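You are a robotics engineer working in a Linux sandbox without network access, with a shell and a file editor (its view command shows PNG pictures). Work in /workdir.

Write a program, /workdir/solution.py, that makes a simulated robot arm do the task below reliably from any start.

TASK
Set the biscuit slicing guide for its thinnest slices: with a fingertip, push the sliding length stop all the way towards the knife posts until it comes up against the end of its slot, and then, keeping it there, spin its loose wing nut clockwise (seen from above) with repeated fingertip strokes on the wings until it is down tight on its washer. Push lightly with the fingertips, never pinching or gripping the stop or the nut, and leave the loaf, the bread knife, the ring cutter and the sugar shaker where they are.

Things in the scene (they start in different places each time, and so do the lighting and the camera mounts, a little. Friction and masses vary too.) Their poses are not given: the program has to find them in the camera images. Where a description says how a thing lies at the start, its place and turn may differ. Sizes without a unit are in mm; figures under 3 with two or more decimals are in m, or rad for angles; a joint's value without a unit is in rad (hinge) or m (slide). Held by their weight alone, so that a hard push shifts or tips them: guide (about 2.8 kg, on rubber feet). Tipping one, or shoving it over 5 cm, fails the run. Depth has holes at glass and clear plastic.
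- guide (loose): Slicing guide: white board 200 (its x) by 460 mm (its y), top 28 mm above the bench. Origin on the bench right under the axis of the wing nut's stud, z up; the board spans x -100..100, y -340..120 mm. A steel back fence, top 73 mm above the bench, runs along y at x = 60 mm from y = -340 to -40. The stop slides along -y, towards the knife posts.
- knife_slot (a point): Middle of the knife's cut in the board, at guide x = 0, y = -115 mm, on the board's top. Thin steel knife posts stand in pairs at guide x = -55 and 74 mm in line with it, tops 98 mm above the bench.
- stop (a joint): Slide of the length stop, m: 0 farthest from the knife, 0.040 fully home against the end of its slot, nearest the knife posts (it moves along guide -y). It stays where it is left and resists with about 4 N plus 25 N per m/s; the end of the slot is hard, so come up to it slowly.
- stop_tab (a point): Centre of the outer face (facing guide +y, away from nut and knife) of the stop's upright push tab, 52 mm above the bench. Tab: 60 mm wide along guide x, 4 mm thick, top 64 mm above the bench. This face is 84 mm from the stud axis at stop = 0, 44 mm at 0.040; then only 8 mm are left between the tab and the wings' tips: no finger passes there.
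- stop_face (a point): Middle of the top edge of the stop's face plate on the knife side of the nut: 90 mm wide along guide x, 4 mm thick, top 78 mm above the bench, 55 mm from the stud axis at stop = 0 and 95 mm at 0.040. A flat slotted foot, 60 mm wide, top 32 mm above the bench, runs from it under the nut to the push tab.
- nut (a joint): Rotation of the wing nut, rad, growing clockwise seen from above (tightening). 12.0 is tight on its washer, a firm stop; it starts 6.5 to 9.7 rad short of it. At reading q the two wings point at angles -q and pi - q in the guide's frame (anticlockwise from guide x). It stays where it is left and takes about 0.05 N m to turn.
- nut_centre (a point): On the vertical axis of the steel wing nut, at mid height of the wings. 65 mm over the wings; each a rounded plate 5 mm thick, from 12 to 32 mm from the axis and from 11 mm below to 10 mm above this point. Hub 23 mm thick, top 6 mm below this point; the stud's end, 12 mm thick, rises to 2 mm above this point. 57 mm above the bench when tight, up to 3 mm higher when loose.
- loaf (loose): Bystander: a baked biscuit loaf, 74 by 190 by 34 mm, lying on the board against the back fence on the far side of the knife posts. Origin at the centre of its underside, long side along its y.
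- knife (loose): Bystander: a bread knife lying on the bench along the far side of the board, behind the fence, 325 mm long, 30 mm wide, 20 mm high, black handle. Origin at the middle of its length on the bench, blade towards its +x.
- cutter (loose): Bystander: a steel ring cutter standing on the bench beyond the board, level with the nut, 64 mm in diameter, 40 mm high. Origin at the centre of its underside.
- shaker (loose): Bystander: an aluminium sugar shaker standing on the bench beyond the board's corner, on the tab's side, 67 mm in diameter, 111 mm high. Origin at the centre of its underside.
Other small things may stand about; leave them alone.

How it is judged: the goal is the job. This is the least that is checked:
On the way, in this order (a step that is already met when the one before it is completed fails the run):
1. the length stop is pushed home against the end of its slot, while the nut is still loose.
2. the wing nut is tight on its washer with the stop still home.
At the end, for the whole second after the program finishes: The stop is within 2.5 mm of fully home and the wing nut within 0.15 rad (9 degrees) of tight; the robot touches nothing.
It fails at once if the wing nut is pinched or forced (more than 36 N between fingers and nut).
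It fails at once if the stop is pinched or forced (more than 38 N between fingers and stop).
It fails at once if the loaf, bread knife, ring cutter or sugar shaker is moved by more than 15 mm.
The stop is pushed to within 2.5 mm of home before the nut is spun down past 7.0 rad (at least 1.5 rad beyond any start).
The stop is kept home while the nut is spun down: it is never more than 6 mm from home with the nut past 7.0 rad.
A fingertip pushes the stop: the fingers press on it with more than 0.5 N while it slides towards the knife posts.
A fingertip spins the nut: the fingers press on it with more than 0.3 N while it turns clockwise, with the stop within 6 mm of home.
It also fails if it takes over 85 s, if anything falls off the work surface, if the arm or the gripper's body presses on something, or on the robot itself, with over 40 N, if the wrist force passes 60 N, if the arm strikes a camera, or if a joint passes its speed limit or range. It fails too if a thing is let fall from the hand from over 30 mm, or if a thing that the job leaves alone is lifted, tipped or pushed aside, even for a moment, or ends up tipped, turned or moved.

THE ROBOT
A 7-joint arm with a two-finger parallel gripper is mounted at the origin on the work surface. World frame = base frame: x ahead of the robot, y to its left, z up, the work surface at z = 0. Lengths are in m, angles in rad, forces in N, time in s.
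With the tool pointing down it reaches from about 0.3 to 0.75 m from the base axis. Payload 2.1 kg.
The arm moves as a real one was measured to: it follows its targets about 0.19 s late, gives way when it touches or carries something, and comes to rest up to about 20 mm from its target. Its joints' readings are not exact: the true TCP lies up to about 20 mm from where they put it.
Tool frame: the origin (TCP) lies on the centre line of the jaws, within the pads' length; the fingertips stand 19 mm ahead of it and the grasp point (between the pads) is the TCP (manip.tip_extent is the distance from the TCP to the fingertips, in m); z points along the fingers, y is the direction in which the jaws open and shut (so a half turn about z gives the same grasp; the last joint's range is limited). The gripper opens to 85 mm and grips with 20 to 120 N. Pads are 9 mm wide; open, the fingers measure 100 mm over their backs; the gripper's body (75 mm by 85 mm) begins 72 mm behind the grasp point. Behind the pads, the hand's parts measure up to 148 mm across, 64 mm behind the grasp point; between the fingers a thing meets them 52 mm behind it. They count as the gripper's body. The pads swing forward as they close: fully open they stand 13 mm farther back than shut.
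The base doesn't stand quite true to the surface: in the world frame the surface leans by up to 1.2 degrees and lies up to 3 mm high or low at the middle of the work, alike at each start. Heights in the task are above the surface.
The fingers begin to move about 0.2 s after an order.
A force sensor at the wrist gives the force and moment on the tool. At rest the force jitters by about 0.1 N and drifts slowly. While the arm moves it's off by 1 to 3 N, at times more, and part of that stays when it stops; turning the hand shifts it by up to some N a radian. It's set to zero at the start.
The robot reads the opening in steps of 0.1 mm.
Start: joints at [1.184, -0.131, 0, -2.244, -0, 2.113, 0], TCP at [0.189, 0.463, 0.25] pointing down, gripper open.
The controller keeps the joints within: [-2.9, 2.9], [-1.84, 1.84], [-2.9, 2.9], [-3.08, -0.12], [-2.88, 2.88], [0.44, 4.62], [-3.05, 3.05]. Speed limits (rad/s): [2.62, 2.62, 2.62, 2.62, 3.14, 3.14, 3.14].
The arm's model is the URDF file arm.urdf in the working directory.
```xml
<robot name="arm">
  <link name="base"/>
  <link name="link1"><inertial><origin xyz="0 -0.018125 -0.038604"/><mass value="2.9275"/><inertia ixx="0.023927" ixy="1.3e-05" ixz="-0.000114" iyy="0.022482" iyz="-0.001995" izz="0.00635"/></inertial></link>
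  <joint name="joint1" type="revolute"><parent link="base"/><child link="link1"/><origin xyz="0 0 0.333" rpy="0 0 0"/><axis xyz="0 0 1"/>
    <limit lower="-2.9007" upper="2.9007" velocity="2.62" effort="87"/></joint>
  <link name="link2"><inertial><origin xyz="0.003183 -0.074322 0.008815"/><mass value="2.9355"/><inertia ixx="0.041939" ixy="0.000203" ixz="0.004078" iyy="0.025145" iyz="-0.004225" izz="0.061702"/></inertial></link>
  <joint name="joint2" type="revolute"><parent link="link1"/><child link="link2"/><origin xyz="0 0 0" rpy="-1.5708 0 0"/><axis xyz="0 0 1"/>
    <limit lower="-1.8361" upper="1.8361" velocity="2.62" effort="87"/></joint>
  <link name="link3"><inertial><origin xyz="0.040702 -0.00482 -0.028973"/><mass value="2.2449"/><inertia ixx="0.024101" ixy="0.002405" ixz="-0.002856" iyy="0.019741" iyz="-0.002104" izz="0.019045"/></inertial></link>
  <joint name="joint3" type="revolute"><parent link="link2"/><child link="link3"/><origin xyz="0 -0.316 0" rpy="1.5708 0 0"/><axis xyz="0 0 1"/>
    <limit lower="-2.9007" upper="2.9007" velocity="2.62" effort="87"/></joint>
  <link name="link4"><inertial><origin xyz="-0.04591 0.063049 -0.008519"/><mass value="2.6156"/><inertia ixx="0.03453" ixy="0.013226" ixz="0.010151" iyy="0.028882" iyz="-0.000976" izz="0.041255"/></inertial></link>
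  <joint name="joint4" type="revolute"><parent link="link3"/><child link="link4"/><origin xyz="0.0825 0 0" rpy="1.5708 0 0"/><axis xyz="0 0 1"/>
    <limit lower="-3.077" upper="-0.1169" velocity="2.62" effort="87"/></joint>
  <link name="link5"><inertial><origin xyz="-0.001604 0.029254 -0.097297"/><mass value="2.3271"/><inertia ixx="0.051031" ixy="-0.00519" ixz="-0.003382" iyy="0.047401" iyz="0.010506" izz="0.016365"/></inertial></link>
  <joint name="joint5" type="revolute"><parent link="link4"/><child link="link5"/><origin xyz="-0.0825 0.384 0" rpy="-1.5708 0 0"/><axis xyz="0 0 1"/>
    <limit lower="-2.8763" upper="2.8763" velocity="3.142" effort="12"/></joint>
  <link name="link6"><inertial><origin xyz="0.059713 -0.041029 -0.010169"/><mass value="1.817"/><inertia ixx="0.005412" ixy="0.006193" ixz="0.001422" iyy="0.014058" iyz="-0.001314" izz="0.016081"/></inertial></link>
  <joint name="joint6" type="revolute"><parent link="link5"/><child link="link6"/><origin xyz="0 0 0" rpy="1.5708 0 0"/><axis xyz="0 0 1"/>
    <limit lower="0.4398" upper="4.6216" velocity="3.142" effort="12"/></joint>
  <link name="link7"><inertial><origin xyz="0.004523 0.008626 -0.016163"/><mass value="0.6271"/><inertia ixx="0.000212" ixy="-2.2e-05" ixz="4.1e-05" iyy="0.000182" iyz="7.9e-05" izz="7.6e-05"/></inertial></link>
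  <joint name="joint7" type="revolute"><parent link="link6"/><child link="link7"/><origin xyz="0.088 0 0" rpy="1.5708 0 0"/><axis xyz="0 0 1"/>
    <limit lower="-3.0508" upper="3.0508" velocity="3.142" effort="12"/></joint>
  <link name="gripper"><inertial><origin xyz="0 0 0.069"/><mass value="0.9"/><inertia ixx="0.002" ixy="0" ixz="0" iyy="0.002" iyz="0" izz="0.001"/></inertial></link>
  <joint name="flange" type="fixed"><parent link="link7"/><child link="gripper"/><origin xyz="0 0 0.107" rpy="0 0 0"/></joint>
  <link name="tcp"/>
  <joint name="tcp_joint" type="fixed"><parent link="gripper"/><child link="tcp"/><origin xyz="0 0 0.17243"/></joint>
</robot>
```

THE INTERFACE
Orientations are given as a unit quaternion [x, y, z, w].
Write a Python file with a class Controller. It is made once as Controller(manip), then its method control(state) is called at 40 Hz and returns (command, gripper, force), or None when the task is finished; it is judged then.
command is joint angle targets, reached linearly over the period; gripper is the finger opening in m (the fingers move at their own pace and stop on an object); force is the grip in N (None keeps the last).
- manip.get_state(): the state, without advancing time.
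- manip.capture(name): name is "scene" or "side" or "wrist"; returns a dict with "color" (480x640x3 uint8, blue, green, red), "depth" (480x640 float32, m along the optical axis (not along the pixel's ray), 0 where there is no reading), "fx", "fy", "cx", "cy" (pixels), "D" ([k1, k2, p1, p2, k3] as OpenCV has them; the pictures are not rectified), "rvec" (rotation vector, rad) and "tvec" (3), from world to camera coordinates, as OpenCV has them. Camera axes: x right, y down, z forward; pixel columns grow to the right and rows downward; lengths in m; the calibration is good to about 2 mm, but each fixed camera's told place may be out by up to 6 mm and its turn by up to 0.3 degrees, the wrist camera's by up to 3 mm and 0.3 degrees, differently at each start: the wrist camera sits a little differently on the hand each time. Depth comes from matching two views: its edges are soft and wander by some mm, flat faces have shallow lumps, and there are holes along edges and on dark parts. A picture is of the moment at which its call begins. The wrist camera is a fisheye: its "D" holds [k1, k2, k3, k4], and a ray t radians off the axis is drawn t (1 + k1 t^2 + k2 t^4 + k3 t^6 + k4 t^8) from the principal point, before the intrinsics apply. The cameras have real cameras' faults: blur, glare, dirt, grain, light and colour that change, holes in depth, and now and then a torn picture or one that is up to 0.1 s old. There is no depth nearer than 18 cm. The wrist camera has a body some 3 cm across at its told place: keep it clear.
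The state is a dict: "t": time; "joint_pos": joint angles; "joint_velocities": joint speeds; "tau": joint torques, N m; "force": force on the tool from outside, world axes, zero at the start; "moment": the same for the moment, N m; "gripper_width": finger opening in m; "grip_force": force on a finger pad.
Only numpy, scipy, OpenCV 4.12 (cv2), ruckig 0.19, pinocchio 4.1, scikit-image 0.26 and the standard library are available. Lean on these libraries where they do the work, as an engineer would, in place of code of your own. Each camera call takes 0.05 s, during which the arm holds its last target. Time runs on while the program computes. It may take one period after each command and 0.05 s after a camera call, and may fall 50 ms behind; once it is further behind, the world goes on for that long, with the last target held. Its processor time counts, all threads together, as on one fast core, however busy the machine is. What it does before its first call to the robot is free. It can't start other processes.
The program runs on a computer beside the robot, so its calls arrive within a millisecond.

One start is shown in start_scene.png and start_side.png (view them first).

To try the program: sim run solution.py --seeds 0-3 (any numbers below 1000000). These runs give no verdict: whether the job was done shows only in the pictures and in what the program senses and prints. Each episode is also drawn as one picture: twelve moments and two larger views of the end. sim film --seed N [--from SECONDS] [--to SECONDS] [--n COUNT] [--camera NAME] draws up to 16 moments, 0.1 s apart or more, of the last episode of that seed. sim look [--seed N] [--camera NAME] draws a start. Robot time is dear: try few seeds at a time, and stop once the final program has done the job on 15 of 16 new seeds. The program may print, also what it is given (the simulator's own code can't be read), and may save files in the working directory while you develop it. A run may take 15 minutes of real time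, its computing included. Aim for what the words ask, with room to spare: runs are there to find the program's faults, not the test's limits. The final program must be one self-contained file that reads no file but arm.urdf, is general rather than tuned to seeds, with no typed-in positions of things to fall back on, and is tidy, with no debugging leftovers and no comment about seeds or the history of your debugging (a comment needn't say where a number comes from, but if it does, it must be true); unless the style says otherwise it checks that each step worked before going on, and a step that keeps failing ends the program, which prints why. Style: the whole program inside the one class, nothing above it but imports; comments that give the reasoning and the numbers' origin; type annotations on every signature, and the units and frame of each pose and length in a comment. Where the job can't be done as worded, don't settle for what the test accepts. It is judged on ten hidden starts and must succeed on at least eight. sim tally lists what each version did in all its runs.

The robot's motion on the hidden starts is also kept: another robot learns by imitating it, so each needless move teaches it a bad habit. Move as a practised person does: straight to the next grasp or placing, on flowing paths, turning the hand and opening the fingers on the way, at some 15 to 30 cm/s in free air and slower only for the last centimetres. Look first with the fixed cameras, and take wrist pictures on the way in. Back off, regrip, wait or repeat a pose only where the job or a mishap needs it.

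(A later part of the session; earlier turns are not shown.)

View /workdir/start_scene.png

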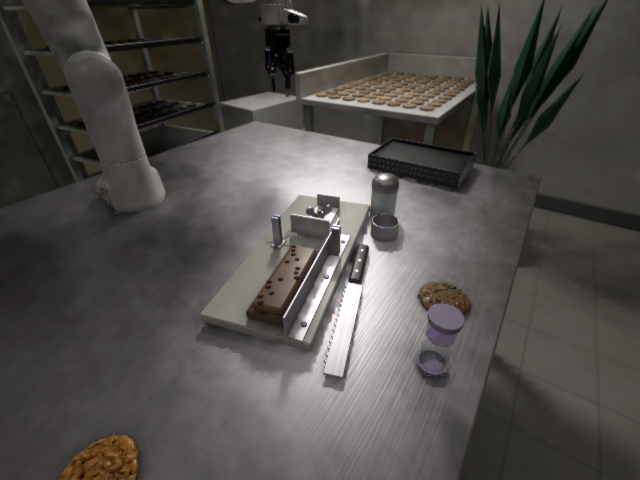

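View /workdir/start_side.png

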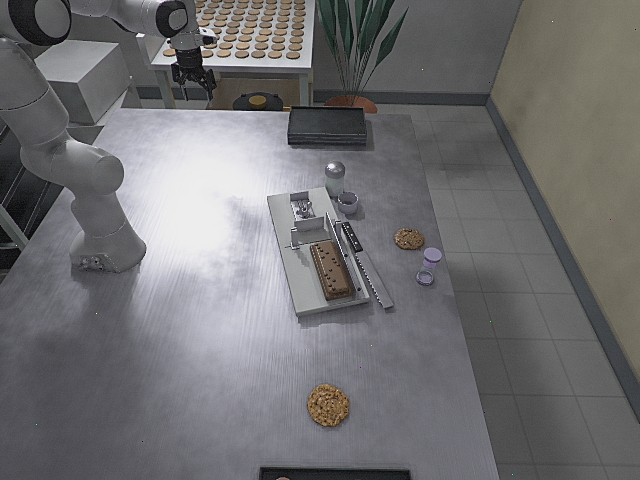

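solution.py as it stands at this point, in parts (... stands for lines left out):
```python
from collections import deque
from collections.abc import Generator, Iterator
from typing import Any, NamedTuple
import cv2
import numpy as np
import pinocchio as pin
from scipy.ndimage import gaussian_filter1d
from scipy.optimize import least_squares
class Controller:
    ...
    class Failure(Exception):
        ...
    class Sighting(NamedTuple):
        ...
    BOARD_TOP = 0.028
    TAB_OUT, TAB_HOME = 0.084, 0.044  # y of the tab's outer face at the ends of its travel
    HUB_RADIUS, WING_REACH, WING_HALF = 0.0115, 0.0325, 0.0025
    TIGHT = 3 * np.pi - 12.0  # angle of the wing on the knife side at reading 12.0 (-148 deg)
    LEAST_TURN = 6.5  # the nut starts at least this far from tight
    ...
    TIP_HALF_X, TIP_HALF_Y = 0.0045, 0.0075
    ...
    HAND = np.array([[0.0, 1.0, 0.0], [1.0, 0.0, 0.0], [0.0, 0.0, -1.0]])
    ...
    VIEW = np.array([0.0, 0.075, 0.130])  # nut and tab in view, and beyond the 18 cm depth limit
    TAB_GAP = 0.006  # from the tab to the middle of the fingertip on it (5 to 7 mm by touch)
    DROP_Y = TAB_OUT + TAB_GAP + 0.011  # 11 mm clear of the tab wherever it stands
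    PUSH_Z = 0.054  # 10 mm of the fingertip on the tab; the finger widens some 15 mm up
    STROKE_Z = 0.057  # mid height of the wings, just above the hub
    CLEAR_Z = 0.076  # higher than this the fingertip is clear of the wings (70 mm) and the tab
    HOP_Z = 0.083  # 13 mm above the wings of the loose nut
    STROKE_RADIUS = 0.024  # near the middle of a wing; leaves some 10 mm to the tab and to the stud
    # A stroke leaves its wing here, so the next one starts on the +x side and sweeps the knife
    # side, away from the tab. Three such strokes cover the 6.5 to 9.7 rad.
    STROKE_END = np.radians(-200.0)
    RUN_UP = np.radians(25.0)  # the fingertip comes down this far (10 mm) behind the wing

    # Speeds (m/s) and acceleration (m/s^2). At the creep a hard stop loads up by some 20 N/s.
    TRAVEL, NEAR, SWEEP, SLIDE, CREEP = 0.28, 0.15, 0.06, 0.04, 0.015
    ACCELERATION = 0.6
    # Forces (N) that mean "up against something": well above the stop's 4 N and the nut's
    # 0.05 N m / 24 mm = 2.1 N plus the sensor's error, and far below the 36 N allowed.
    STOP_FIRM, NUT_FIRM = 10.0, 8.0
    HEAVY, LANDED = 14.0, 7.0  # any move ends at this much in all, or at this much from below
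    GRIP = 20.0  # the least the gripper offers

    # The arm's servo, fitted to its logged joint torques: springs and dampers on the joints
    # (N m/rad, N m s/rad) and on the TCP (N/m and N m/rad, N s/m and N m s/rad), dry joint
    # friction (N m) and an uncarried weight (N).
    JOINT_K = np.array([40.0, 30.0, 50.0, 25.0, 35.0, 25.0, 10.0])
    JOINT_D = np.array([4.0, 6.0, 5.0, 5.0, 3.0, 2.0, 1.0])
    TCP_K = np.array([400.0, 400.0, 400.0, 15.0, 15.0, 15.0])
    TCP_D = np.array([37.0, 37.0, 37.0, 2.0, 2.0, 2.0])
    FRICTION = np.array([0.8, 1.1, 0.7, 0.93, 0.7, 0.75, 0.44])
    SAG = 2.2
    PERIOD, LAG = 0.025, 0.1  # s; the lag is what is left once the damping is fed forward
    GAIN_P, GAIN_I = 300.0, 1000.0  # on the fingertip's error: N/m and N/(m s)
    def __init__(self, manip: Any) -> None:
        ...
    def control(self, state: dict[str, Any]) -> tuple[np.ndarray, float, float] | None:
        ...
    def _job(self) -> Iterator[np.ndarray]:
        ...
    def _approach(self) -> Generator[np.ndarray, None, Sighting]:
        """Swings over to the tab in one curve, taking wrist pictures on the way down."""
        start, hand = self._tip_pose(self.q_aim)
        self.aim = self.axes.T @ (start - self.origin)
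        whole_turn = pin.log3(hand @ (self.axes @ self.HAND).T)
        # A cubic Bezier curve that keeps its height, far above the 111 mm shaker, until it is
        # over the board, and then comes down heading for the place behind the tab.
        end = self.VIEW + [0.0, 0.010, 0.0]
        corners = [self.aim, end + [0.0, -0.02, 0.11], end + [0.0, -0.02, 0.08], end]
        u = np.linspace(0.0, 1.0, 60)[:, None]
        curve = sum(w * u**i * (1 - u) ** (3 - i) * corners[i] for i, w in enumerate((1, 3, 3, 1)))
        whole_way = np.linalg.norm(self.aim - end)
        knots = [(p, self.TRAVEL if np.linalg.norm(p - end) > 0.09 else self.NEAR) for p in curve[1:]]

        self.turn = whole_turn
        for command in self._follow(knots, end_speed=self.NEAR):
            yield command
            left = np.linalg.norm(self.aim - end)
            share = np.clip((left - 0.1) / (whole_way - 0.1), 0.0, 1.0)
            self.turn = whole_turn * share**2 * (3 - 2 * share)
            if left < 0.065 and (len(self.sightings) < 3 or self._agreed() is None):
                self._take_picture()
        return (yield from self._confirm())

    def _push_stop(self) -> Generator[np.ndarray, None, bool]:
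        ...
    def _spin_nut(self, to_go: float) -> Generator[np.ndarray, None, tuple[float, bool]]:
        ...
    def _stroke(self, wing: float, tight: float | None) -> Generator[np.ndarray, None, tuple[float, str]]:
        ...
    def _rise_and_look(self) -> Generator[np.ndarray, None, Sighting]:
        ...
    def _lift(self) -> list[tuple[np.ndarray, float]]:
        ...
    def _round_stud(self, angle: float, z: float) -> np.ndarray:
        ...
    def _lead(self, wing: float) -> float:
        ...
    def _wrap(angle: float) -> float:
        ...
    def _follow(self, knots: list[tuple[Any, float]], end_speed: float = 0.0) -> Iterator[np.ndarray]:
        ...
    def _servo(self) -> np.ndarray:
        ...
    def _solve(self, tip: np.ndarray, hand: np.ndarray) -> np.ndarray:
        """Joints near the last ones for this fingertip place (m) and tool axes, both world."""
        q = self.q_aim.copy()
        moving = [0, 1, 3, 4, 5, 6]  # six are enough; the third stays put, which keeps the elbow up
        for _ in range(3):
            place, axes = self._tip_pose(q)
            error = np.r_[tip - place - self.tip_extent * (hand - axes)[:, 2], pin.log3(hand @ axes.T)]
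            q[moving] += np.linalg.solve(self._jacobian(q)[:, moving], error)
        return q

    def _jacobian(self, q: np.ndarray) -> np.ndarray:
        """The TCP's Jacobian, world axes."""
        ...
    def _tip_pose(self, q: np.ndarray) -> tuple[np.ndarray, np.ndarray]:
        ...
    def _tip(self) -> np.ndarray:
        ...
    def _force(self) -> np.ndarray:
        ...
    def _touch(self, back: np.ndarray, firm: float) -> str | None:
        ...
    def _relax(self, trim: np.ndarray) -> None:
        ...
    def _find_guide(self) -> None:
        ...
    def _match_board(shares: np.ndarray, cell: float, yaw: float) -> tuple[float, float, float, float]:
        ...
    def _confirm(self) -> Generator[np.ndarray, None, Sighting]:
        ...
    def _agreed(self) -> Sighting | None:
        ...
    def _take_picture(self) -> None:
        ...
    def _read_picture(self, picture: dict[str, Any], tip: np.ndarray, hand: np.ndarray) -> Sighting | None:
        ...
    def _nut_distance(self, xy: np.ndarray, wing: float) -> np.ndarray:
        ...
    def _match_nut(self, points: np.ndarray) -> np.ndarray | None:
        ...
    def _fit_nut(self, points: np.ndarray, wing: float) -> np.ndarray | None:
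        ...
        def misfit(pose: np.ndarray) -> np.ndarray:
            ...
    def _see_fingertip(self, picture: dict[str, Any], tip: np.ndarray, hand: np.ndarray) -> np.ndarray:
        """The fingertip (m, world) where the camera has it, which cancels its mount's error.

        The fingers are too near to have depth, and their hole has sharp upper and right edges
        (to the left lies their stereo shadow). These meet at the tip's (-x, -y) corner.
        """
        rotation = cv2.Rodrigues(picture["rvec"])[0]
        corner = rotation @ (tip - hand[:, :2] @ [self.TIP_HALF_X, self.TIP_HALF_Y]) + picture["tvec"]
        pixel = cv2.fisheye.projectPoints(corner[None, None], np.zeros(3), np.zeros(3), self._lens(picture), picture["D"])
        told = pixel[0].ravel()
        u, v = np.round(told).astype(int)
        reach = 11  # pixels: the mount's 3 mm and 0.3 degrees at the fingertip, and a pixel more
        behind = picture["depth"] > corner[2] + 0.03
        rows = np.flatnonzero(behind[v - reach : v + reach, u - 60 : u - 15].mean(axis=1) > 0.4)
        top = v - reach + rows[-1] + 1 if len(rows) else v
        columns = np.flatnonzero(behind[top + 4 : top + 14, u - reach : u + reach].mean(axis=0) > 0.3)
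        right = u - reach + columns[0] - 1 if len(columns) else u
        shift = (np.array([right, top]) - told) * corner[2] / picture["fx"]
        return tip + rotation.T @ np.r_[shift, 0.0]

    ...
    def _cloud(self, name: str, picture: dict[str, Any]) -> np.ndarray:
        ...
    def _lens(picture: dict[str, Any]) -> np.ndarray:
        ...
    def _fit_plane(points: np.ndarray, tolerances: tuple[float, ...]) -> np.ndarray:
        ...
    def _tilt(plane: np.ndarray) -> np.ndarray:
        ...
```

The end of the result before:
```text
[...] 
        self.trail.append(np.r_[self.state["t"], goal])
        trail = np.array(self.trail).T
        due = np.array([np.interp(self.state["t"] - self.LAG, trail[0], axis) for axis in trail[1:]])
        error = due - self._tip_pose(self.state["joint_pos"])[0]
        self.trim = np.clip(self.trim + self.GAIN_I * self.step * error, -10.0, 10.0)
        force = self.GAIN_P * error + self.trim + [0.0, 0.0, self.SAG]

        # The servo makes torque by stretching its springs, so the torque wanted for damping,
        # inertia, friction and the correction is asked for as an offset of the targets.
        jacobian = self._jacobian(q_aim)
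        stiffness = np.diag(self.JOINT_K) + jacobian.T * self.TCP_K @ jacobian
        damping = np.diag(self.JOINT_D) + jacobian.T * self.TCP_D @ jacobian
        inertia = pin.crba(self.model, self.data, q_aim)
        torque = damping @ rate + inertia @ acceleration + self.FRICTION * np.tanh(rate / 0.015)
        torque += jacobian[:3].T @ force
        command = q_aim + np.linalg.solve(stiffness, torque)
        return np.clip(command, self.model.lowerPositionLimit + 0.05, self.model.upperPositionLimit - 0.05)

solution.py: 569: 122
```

```bash
cd /workdir; python - <<'E'
s=open('solution.py').read()
def rep(a,b):
    global s
    assert s.count(a)==1,a
    s=s.replace(a,b)
rep('''    # The arm's servo, fitted to its logged joint torques: springs and dampers on the joints
    # (N m/rad, N m s/rad) and on the TCP (N/m and N m/rad, N s/m and N m s/rad), dry joint
    # friction (N m) and an uncarried weight (N).
''','''    # The arm's servo, in round figures close to a fit of its logged joint torques: springs and
    # dampers on the joints (N m/rad, N m s/rad) and on the TCP (N/m and N m/rad, N s/m and
    # N m s/rad), dry joint friction (N m) and an uncarried weight (N).
''')
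rep("some 20 N/s","some 15 N/s")
rep("# any move ends at this much in all, or at this much from below","# a push or stroke ends at this much in all, or this much from below")
rep("Three such strokes cover the 6.5 to 9.7 rad.","Three such strokes, at times four, cover the 6.5 to 9.7 rad.")
rep('''        pixel = cv2.fisheye.projectPoints(corner[None, None], np.zeros(3), np.zeros(3), self._lens(picture), picture["D"])
        told = pixel[0].ravel()
''','''        lens, zero = self._lens(picture), np.zeros(3)
        told = cv2.fisheye.projectPoints(corner[None, None], zero, zero, lens, picture["D"])[0].ravel()
''')
open('solution.py','w').write(s)
E
sim run solution.py --seeds 1000-1007
```

```text
seed 1000: ran (17.02 s, 0.12 s of it while the program computed)
  peaks (forces smoothed over 0.04 s; joint_speed as a share of its limit): {'wrist_N': 11.25, 'joint_speed': 0.25}
  printed:
    The stop is home and the nut is tight.
seed 1001: ran (15.92 s, 0.12 s of it while the program computed)
  peaks (forces smoothed over 0.04 s; joint_speed as a share of its limit): {'wrist_N': 11.32, 'joint_speed': 0.49}
  printed:
    The stop is home and the nut is tight.
seed 1002: ran (16.21 s, 0.11 s of it while the program computed)
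  peaks (forces smoothed over 0.04 s; joint_speed as a share of its limit): {'wrist_N': 11.34, 'joint_speed': 0.27}
  printed:
    The stop is home and the nut is tight.
seed 1003: ran (16.27 s, 0.12 s of it while the program computed)
  peaks (forces smoothed over 0.04 s; joint_speed as a share of its limit): {'wrist_N': 10.96, 'joint_speed': 0.4}
  printed:
    The stop is home and the nut is tight.
seed 1004: ran (16.3 s, 0.1 s of it while the program computed)
  peaks (forces smoothed over 0.04 s; joint_speed as a share of its limit): {'wrist_N': 10.91, 'joint_speed': 0.24}
  printed:
    The stop is home and the nut is tight.
seed 1005: ran (15.99 s, 0.09 s of it while the program computed)
  peaks (forces smoothed over 0.04 s; joint_speed as a share of its limit): {'wrist_N': 11.43, 'joint_speed': 0.37}
  printed:
    The stop is home and the nut is tight.
seed 1006: ran (16.34 s, 0.09 s of it while the program computed)
  peaks (forces smoothed over 0.04 s; joint_speed as a share of its limit): {'wrist_N': 11.03, 'joint_speed': 0.24}
  printed:
    The stop is home and the nut is tight.
seed 1007: ran (15.26 s, 0.11 s of it while the program computed)
  peaks (forces smoothed over 0.04 s; joint_speed as a share of its limit): {'wrist_N': 11.29, 'joint_speed': 0.48}
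  printed:
    The stop is home and the nut is tight.
seed 1000 drawn, picture: /workdir/pics/film_29_1000.png
seed 1001 drawn, picture: /workdir/pics/film_29_1001.png
seed 1002 drawn, picture: /workdir/pics/film_29_1002.png
seed 1003 drawn, picture: /workdir/pics/film_29_1003.png
seed 1004 drawn, picture: /workdir/pics/film_29_1004.png
seed 1005 drawn, picture: /workdir/pics/film_29_1005.png
seed 1006 drawn, picture: /workdir/pics/film_29_1006.png
seed 1007 drawn, picture: /workdir/pics/film_29_1007.png
8 run
```

```bash
cd /workdir; sim run solution.py --seeds 1008-1015 | grep -v -e drawn -e printed; python - <<'E'
import cv2,glob,numpy as np
fs=sorted(glob.glob('pics/film_*_10[01][0-9].png'),key=lambda f:f[-8:]); print(len(fs))
W=[cv2.imread(f)[675:975,100:500] for f in fs]
cv2.imwrite('pics/ends.png',np.vstack([np.hstack(W[i:i+4]) for i in range(0,16,4)]))
R=[]
for f in fs:
    im=cv2.imread(f); R.append(np.hstack([im[60:225,40:300],im[510:675,940:1200]]))
cv2.imwrite('pics/ba.png',np.vstack([np.hstack(R[i:i+3]+[np.zeros_like(R[0])]*(3-len(R[i:i+3]))) for i in range(0,16,3)]))
E
sim tally
```

View /workdir/pics/ends.png

View /workdir/pics/ba.png

```text
seed 1008: ran (15.79 s, 0.09 s of it while the program computed)
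  peaks (forces smoothed over 0.04 s; joint_speed as a share of its limit): {'wrist_N': 11.29, 'joint_speed': 0.36}
    The stop is home and the nut is tight.
seed 1009: ran (16.44 s, 0.09 s of it while the program computed)
  peaks (forces smoothed over 0.04 s; joint_speed as a share of its limit): {'wrist_N': 11.11, 'joint_speed': 0.37}
    The stop is home and the nut is tight.
seed 1010: ran (15.97 s, 0.09 s of it while the program computed)
  peaks (forces smoothed over 0.04 s; joint_speed as a share of its limit): {'wrist_N': 11.28, 'joint_speed': 0.27}
    The stop is home and the nut is tight.
seed 1011: ran (16.28 s, 0.08 s of it while the program computed)
  peaks (forces smoothed over 0.04 s; joint_speed as a share of its limit): {'wrist_N': 10.36, 'joint_speed': 0.24}
    The stop is home and the nut is tight.
seed 1012: ran (15.42 s, 0.09 s of it while the program computed)
  peaks (forces smoothed over 0.04 s; joint_speed as a share of its limit): {'wrist_N': 10.63, 'joint_speed': 0.5}
    The stop is home and the nut is tight.
seed 1013: ran (16.62 s, 0.1 s of it while the program computed)
  peaks (forces smoothed over 0.04 s; joint_speed as a share of its limit): {'wrist_N': 11.07, 'joint_speed': 0.33}
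    The stop is home and the nut is tight.
seed 1014: ran (15.84 s, 0.09 s of it while the program computed)
  peaks (forces smoothed over 0.04 s; joint_speed as a share of its limit): {'wrist_N': 10.48, 'joint_speed': 0.71}
    The stop is home and the nut is tight.
seed 1015: ran (16.54 s, 0.09 s of it while the program computed)
  peaks (forces smoothed over 0.04 s; joint_speed as a share of its limit): {'wrist_N': 11.57, 'joint_speed': 0.27}
    The stop is home and the nut is tight.
8 run
16
version 1, dev/grab.py: 6 runs, on seeds 0-5; peak wrist force 0 N, highest fall 0 mm, largest shift of a thing to be left alone 0 mm
version 2, dev/explore.py: 3 runs, on seeds 0-2; peak wrist force 1 N, highest fall 0 mm, largest shift of a thing to be left alone 0 mm
version 3, dev/logged.py: 1 runs, on seeds 0; peak wrist force 11 N, highest fall 0 mm, largest shift of a thing to be left alone 0 mm
version 4, dev/logged.py: 4 runs, on seeds 1-4; peak wrist force 11 N, highest fall 0 mm, largest shift of a thing to be left alone 0 mm
version 5, dev/logged.py: 6 runs, on seeds 3,5-9; peak wrist force 11 N, highest fall 0 mm, largest shift of a thing to be left alone 0 mm
version 6, dev/faulty.py: 1 runs, on seeds 10; peak wrist force 11 N, highest fall 0 mm, largest shift of a thing to be left alone 0 mm
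version 7, solution.py as it stands: 16 runs, on seeds 1000-1015; peak wrist force 12 N, highest fall 0 mm, largest shift of a thing to be left alone 1 mm
```

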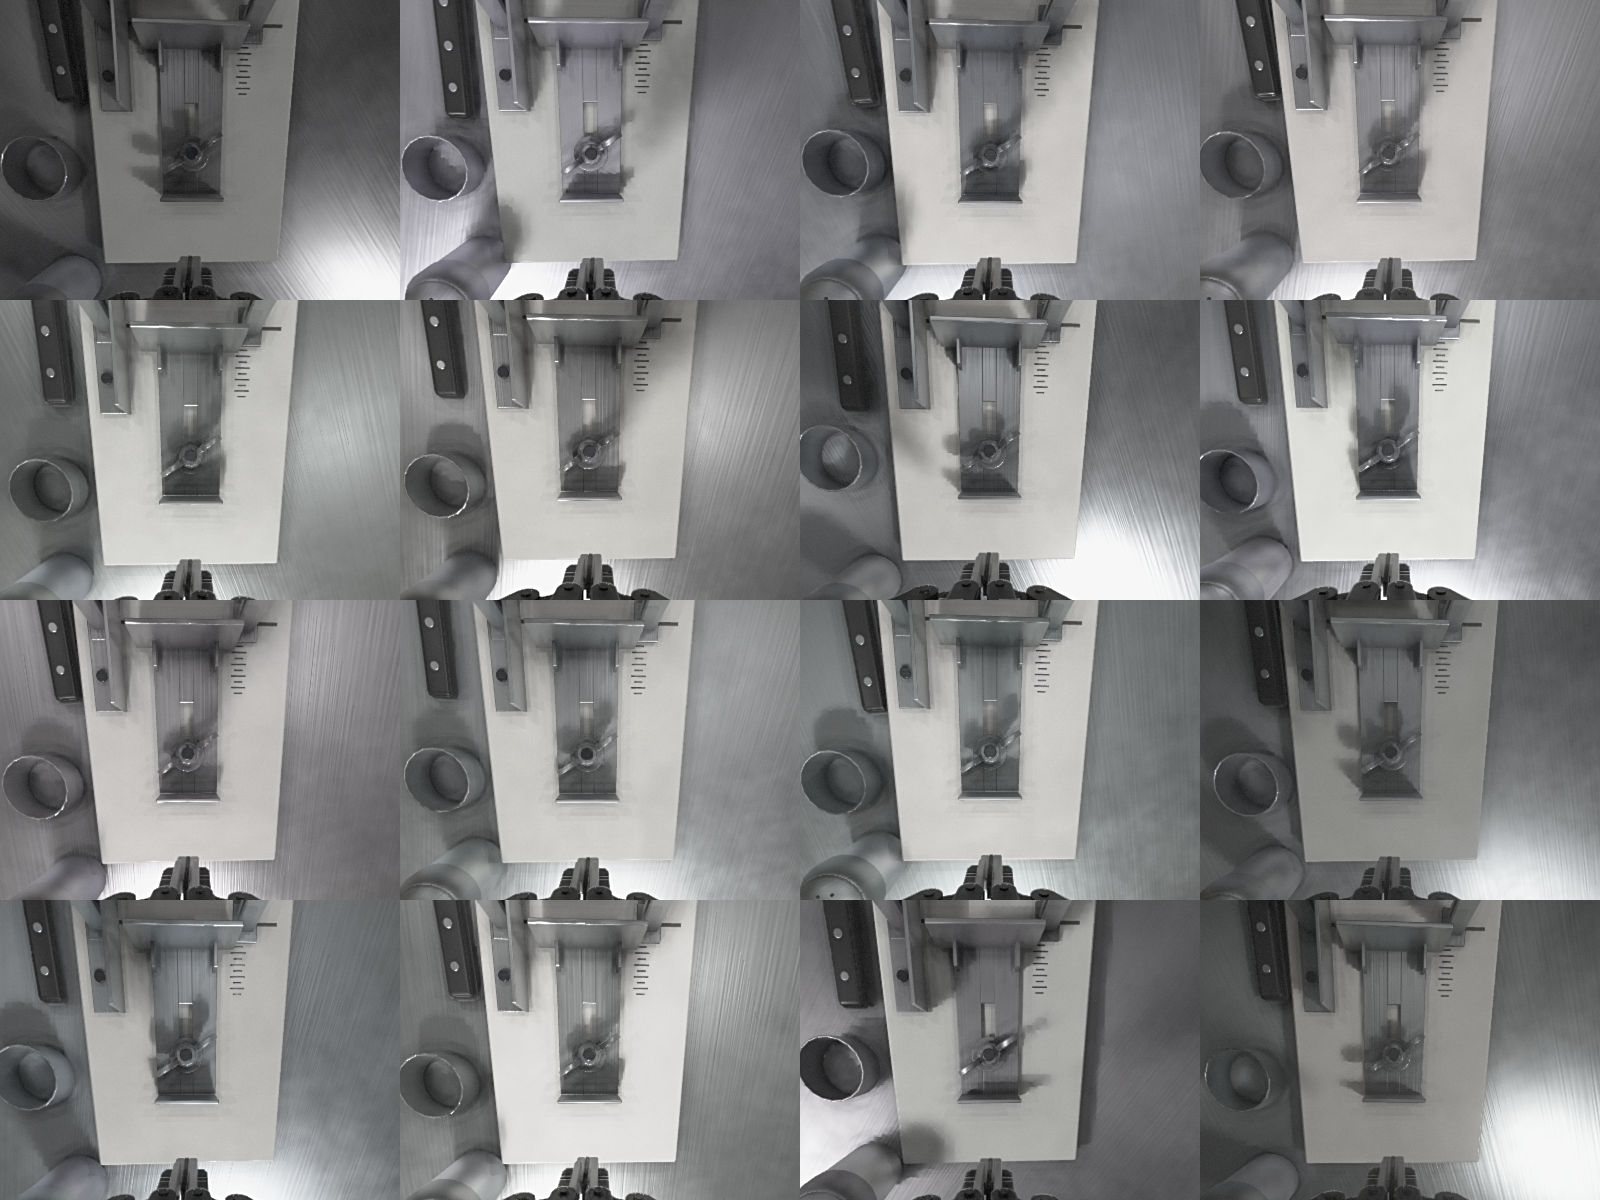

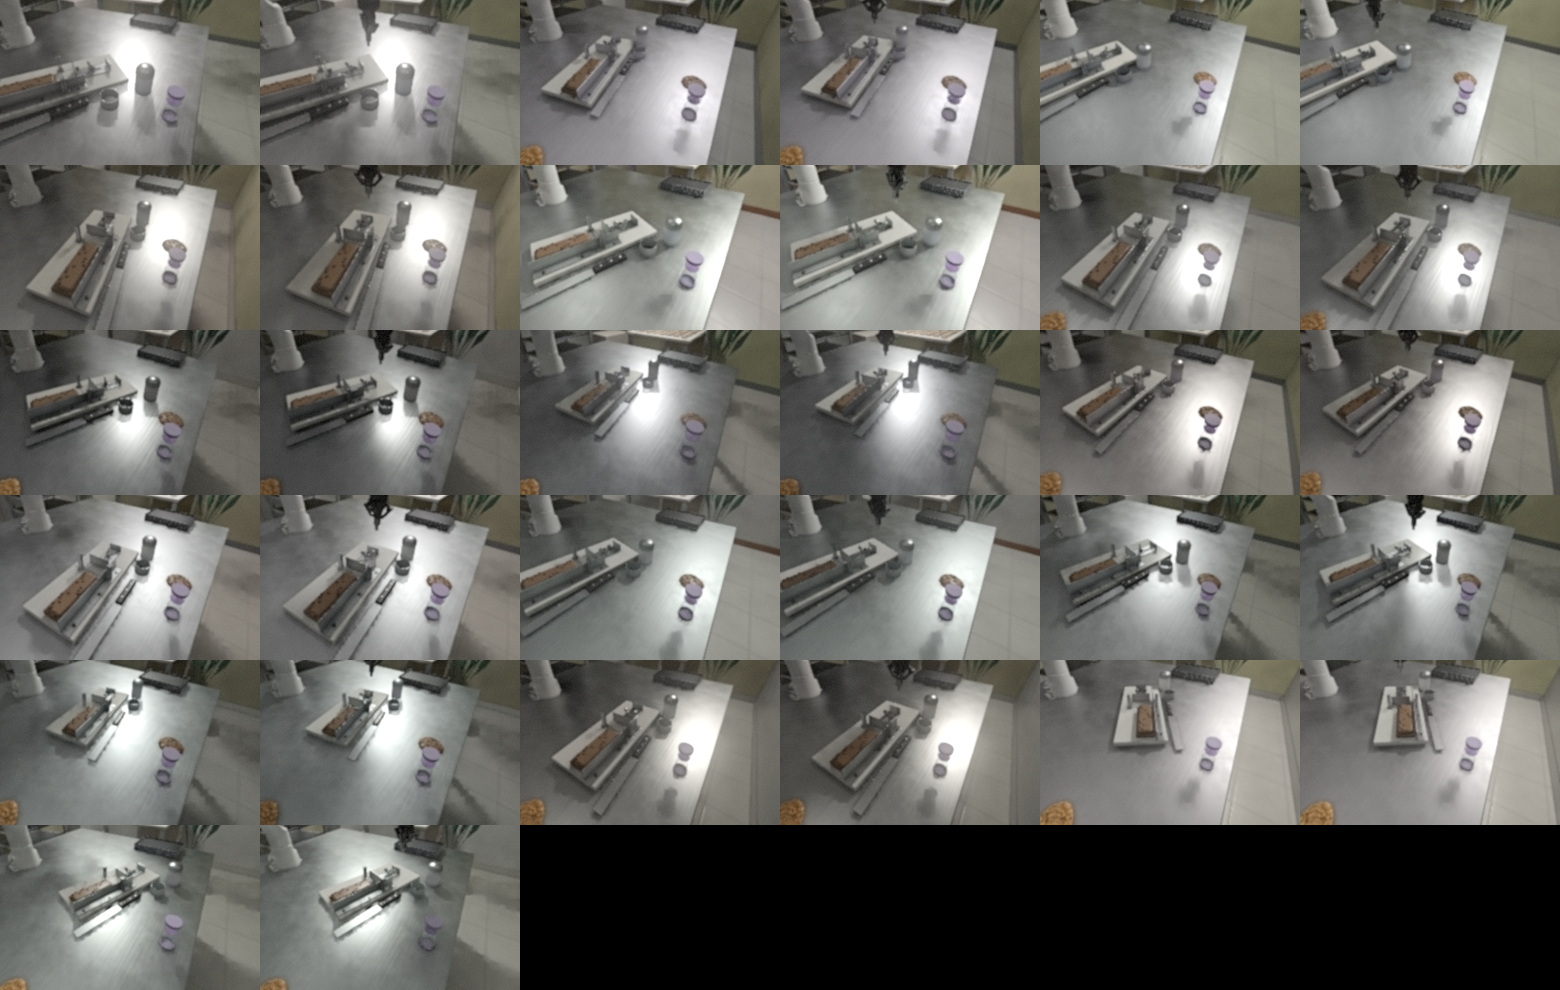

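```bash
cd /workdir; cat > dev/speed.py <<'E'
import sys,itertools,numpy as np,pinocchio as pin; sys.path.insert(0,'.')
from solution import Controller
class M:
    tip_extent=.019
    def get_state(s): return dict(t=0.,joint_pos=np.array([1.184,-.126,0,-2.243,0,2.113,0]))
lim=np.array([2.62]*4+[3.14]*3); R=[]
for x,y,a in itertools.product((.38,.42,.55,.70),(-.05,.1,.22,.26),(-.7,0,.7)):
    c=Controller(M()); c.origin=c.origin_midway=c.origin_seen=np.array([x,y,0]); c.axes=pin.exp3(np.array([0,0,a])); c._take_picture=lambda:None; c._agreed=lambda:1
    w=0;n=0
    for _ in c._approach(): c.state=dict(t=n*.025,joint_pos=c.q_aim); n+=1; w=max(w,(abs(c.q_rate)/lim).max())
    R.append((round(float(w),2),x,y,a,round(n*.025,2)))
print(sorted(R)[::-1][:6])
E
python dev/speed.py; python - <<'E'
s=open('solution.py').read()
def rep(a,b):
    global s
    assert s.count(a)==1,a
    s=s.replace(a,b)
rep('''        whole_way = np.linalg.norm(self.aim - end)
        knots = [(p, self.TRAVEL if np.linalg.norm(p - end) > 0.09 else self.NEAR) for p in curve[1:]]
''','''        # The hand turns on the way, until the pictures begin. Its smooth turn peaks at 1.5 times
        # its mean rate, so a short way with a large turn is taken more slowly.
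        looking = 0.065  # m from the end
        turning = np.linalg.norm(self.aim - end) - looking
        speed = min(self.TRAVEL, self.TURN_RATE * turning / (1.5 * np.linalg.norm(whole_turn) + 1e-6))
        knots = [(p, speed if np.linalg.norm(p - end) > 0.09 else min(speed, self.NEAR)) for p in curve[1:]]
''')
rep("end_speed=self.NEAR):","end_speed=min(speed, self.NEAR)):")
rep("np.clip((left - 0.1) / (whole_way - 0.1), 0.0, 1.0)","np.clip((left - looking) / turning, 0.0, 1.0)")
rep("if left < 0.065 and","if left < looking and")
rep('''    ACCELERATION = 0.6
''','''    ACCELERATION = 0.6
    TURN_RATE = 1.3  # rad/s of the hand; with the base's swing, about half the last joint's limit
''')
open('solution.py','w').write(s)
E
python dev/speed.py
```

```text
[(793.5, 0.7, 0.26, -0.7, 2.88), (57.86, 0.7, 0.22, -0.7, 2.9), (1.13, 0.38, 0.26, 0.7, 1.6), (1.0, 0.42, 0.26, 0.7, 1.7), (0.99, 0.38, 0.22, 0.7, 1.73), (0.91, 0.42, 0.22, 0.7, 1.8)]
[(630.07, 0.7, 0.26, -0.7, 2.88), (207.39, 0.7, 0.22, -0.7, 2.9), (0.56, 0.38, -0.05, 0.7, 2.55), (0.55, 0.55, 0.1, 0.7, 2.4), (0.55, 0.42, -0.05, 0.7, 2.6), (0.54, 0.42, 0.1, 0.7, 2.27)]
```

```bash
cd /workdir; python - <<'E'
s=open('solution.py').read()
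a='''[:, moving], error)
        return q
'''
assert s.count(a)==1
s=s.replace(a,'''[:, moving], error)
        if np.linalg.norm(error) > 0.001:
            raise self.Failure("the guide is out of reach")
        return q
''')
open('solution.py','w').write(s)
E
sed -i 's/^    for _ in c._approach(): \(.*\)$/    try:\n        for _ in c._approach(): \1\n    except c.Failure as e: print(x,y,a,e)/' dev/speed.py; python dev/speed.py; awk 'length>120' solution.py
sim run solution.py --seeds 2000-2015 | grep -v -e drawn -e printed; python - <<'E'
import cv2,glob,numpy as np
fs=sorted(glob.glob('pics/film_*_20[01][0-9].png'),key=lambda f:f[-8:]); print(len(fs))
W=[cv2.imread(f)[675:975,100:500] for f in fs]
cv2.imwrite('pics/ends.png',np.vstack([np.hstack(W[i:i+4]) for i in range(0,16,4)]))
E
sim tally | tail -2
```

View /workdir/pics/ends.png

```text
0.7 0.22 -0.7 the guide is out of reach
0.7 0.26 -0.7 the guide is out of reach
[(1.57, 0.7, 0.26, -0.7, 2.33), (0.93, 0.7, 0.22, -0.7, 2.58), (0.56, 0.38, -0.05, 0.7, 2.55), (0.55, 0.55, 0.1, 0.7, 2.4), (0.55, 0.42, -0.05, 0.7, 2.6), (0.54, 0.42, 0.1, 0.7, 2.27)]
seed 2000: ran (16.52 s, 0.1 s of it while the program computed)
  peaks (forces smoothed over 0.04 s; joint_speed as a share of its limit): {'wrist_N': 10.74, 'joint_speed': 0.29}
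    The stop is home and the nut is tight.
seed 2001: ran (16.29 s, 0.09 s of it while the program computed)
  peaks (forces smoothed over 0.04 s; joint_speed as a share of its limit): {'wrist_N': 11.75, 'joint_speed': 0.29}
    The stop is home and the nut is tight.
seed 2002: ran (15.89 s, 0.09 s of it while the program computed)
  peaks (forces smoothed over 0.04 s; joint_speed as a share of its limit): {'wrist_N': 11.07, 'joint_speed': 0.22}
    The stop is home and the nut is tight.
seed 2003: ran (16.67 s, 0.1 s of it while the program computed)
  peaks (forces smoothed over 0.04 s; joint_speed as a share of its limit): {'wrist_N': 10.62, 'joint_speed': 0.44}
    The stop is home and the nut is tight.
seed 2004: ran (16.79 s, 0.09 s of it while the program computed)
  peaks (forces smoothed over 0.04 s; joint_speed as a share of its limit): {'wrist_N': 10.89, 'joint_speed': 0.3}
    The stop is home and the nut is tight.
seed 2005: ran (16.19 s, 0.09 s of it while the program computed)
  peaks (forces smoothed over 0.04 s; joint_speed as a share of its limit): {'wrist_N': 11.01, 'joint_speed': 0.33}
    The stop is home and the nut is tight.
seed 2006: ran (15.85 s, 0.1 s of it while the program computed)
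  peaks (forces smoothed over 0.04 s; joint_speed as a share of its limit): {'wrist_N': 11.62, 'joint_speed': 0.27}
    The stop is home and the nut is tight.
seed 2007: ran (16.04 s, 0.09 s of it while the program computed)
  peaks (forces smoothed over 0.04 s; joint_speed as a share of its limit): {'wrist_N': 11.24, 'joint_speed': 0.31}
    The stop is home and the nut is tight.
seed 2008: ran (16.05 s, 0.07 s of it while the program computed)
  peaks (forces smoothed over 0.04 s; joint_speed as a share of its limit): {'wrist_N': 11.32, 'joint_speed': 0.27}
    The stop is home and the nut is tight.
seed 2009: ran (16.12 s, 0.07 s of it while the program computed)
  peaks (forces smoothed over 0.04 s; joint_speed as a share of its limit): {'wrist_N': 10.26, 'joint_speed': 0.4}
    The stop is home and the nut is tight.
seed 2010: ran (16.37 s, 0.09 s of it while the program computed)
  peaks (forces smoothed over 0.04 s; joint_speed as a share of its limit): {'wrist_N': 10.94, 'joint_speed': 0.25}
    The stop is home and the nut is tight.
seed 2011: ran (16.62 s, 0.09 s of it while the program computed)
  peaks (forces smoothed over 0.04 s; joint_speed as a share of its limit): {'wrist_N': 11.31, 'joint_speed': 0.26}
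    The stop is home and the nut is tight.
seed 2012: ran (15.96 s, 0.08 s of it while the program computed)
  peaks (forces smoothed over 0.04 s; joint_speed as a share of its limit): {'wrist_N': 11.56, 'joint_speed': 0.38}
    The stop is home and the nut is tight.
seed 2013: ran (16.32 s, 0.07 s of it while the program computed)
  peaks (forces smoothed over 0.04 s; joint_speed as a share of its limit): {'wrist_N': 11.77, 'joint_speed': 0.32}
    The stop is home and the nut is tight.
seed 2014: ran (15.35 s, 0.07 s of it while the program computed)
  peaks (forces smoothed over 0.04 s; joint_speed as a share of its limit): {'wrist_N': 11.32, 'joint_speed': 0.4}
    The stop is home and the nut is tight.
seed 2015: ran (16.9 s, 0.07 s of it while the program computed)
  peaks (forces smoothed over 0.04 s; joint_speed as a share of its limit): {'wrist_N': 11.19, 'joint_speed': 0.36}
    The stop is home and the nut is tight.
16 run
16
version 7, solution.py: 16 runs, on seeds 1000-1015; peak wrist force 12 N, highest fall 0 mm, largest shift of a thing to be left alone 1 mm
version 8, solution.py as it stands: 16 runs, on seeds 2000-2015; peak wrist force 12 N, highest fall 0 mm, largest shift of a thing to be left alone 0 mm
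```

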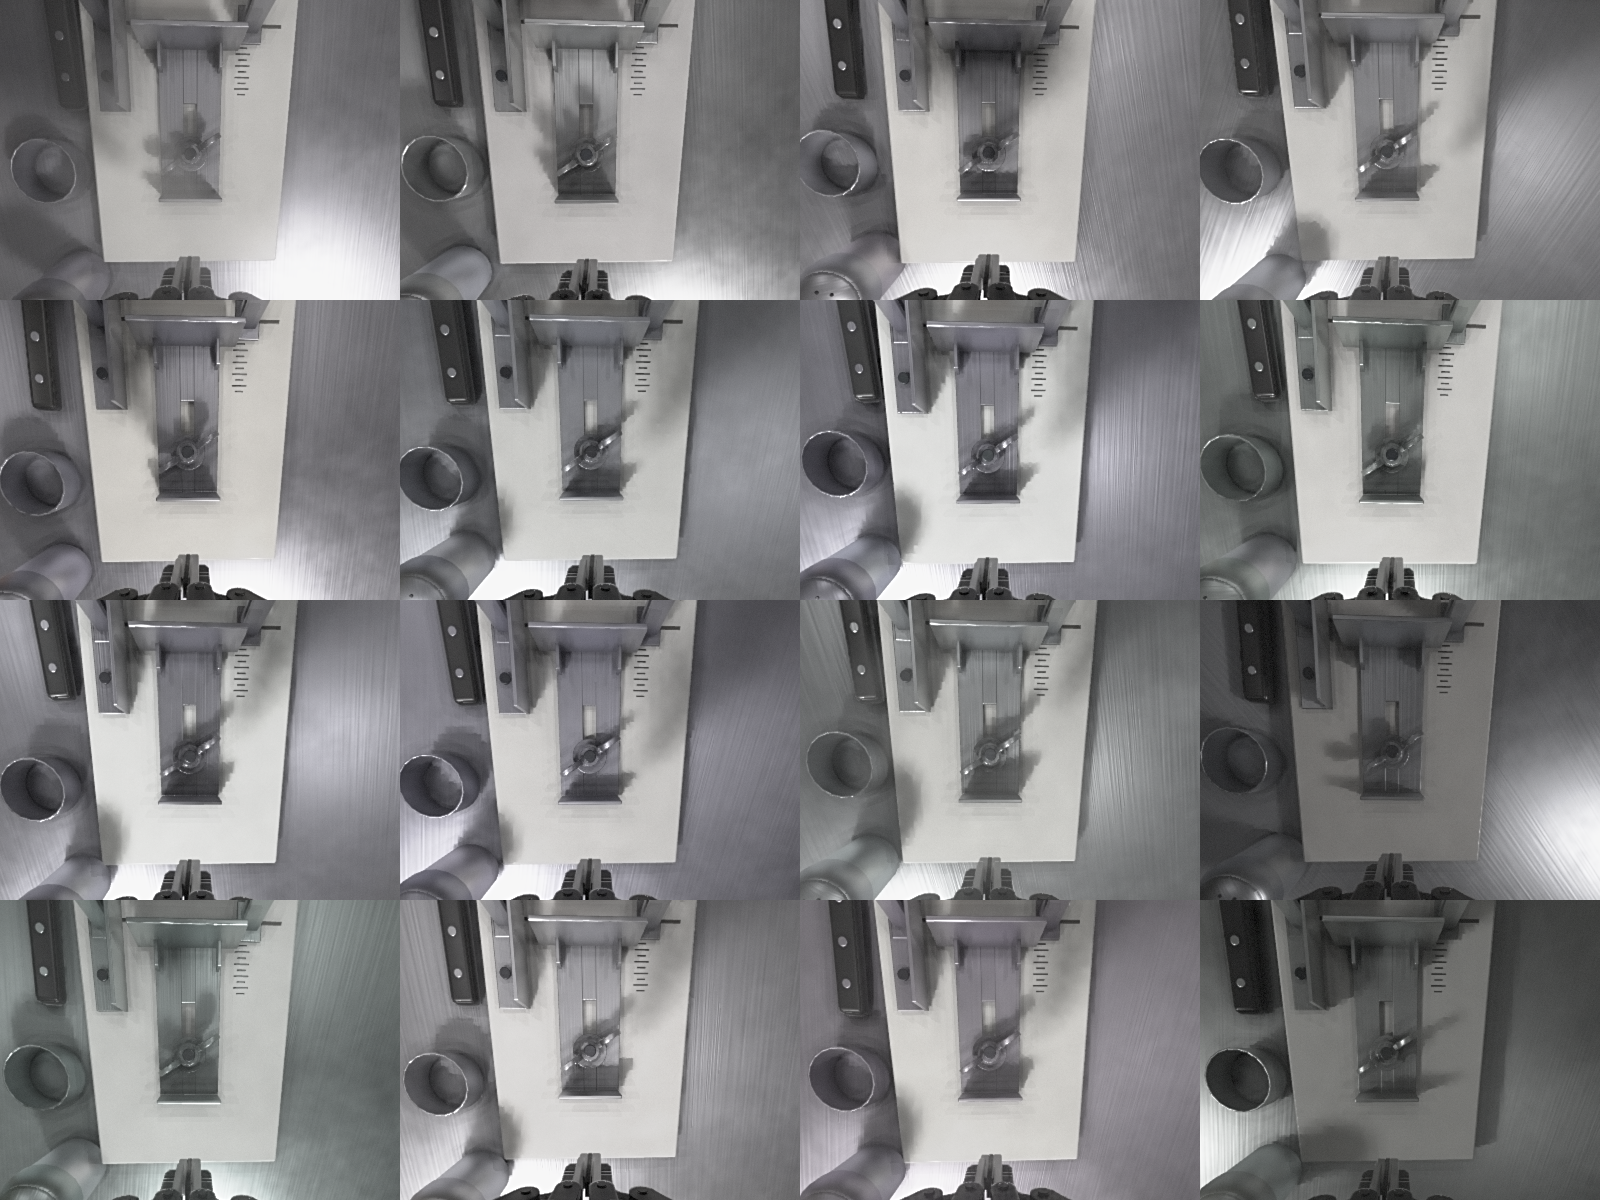

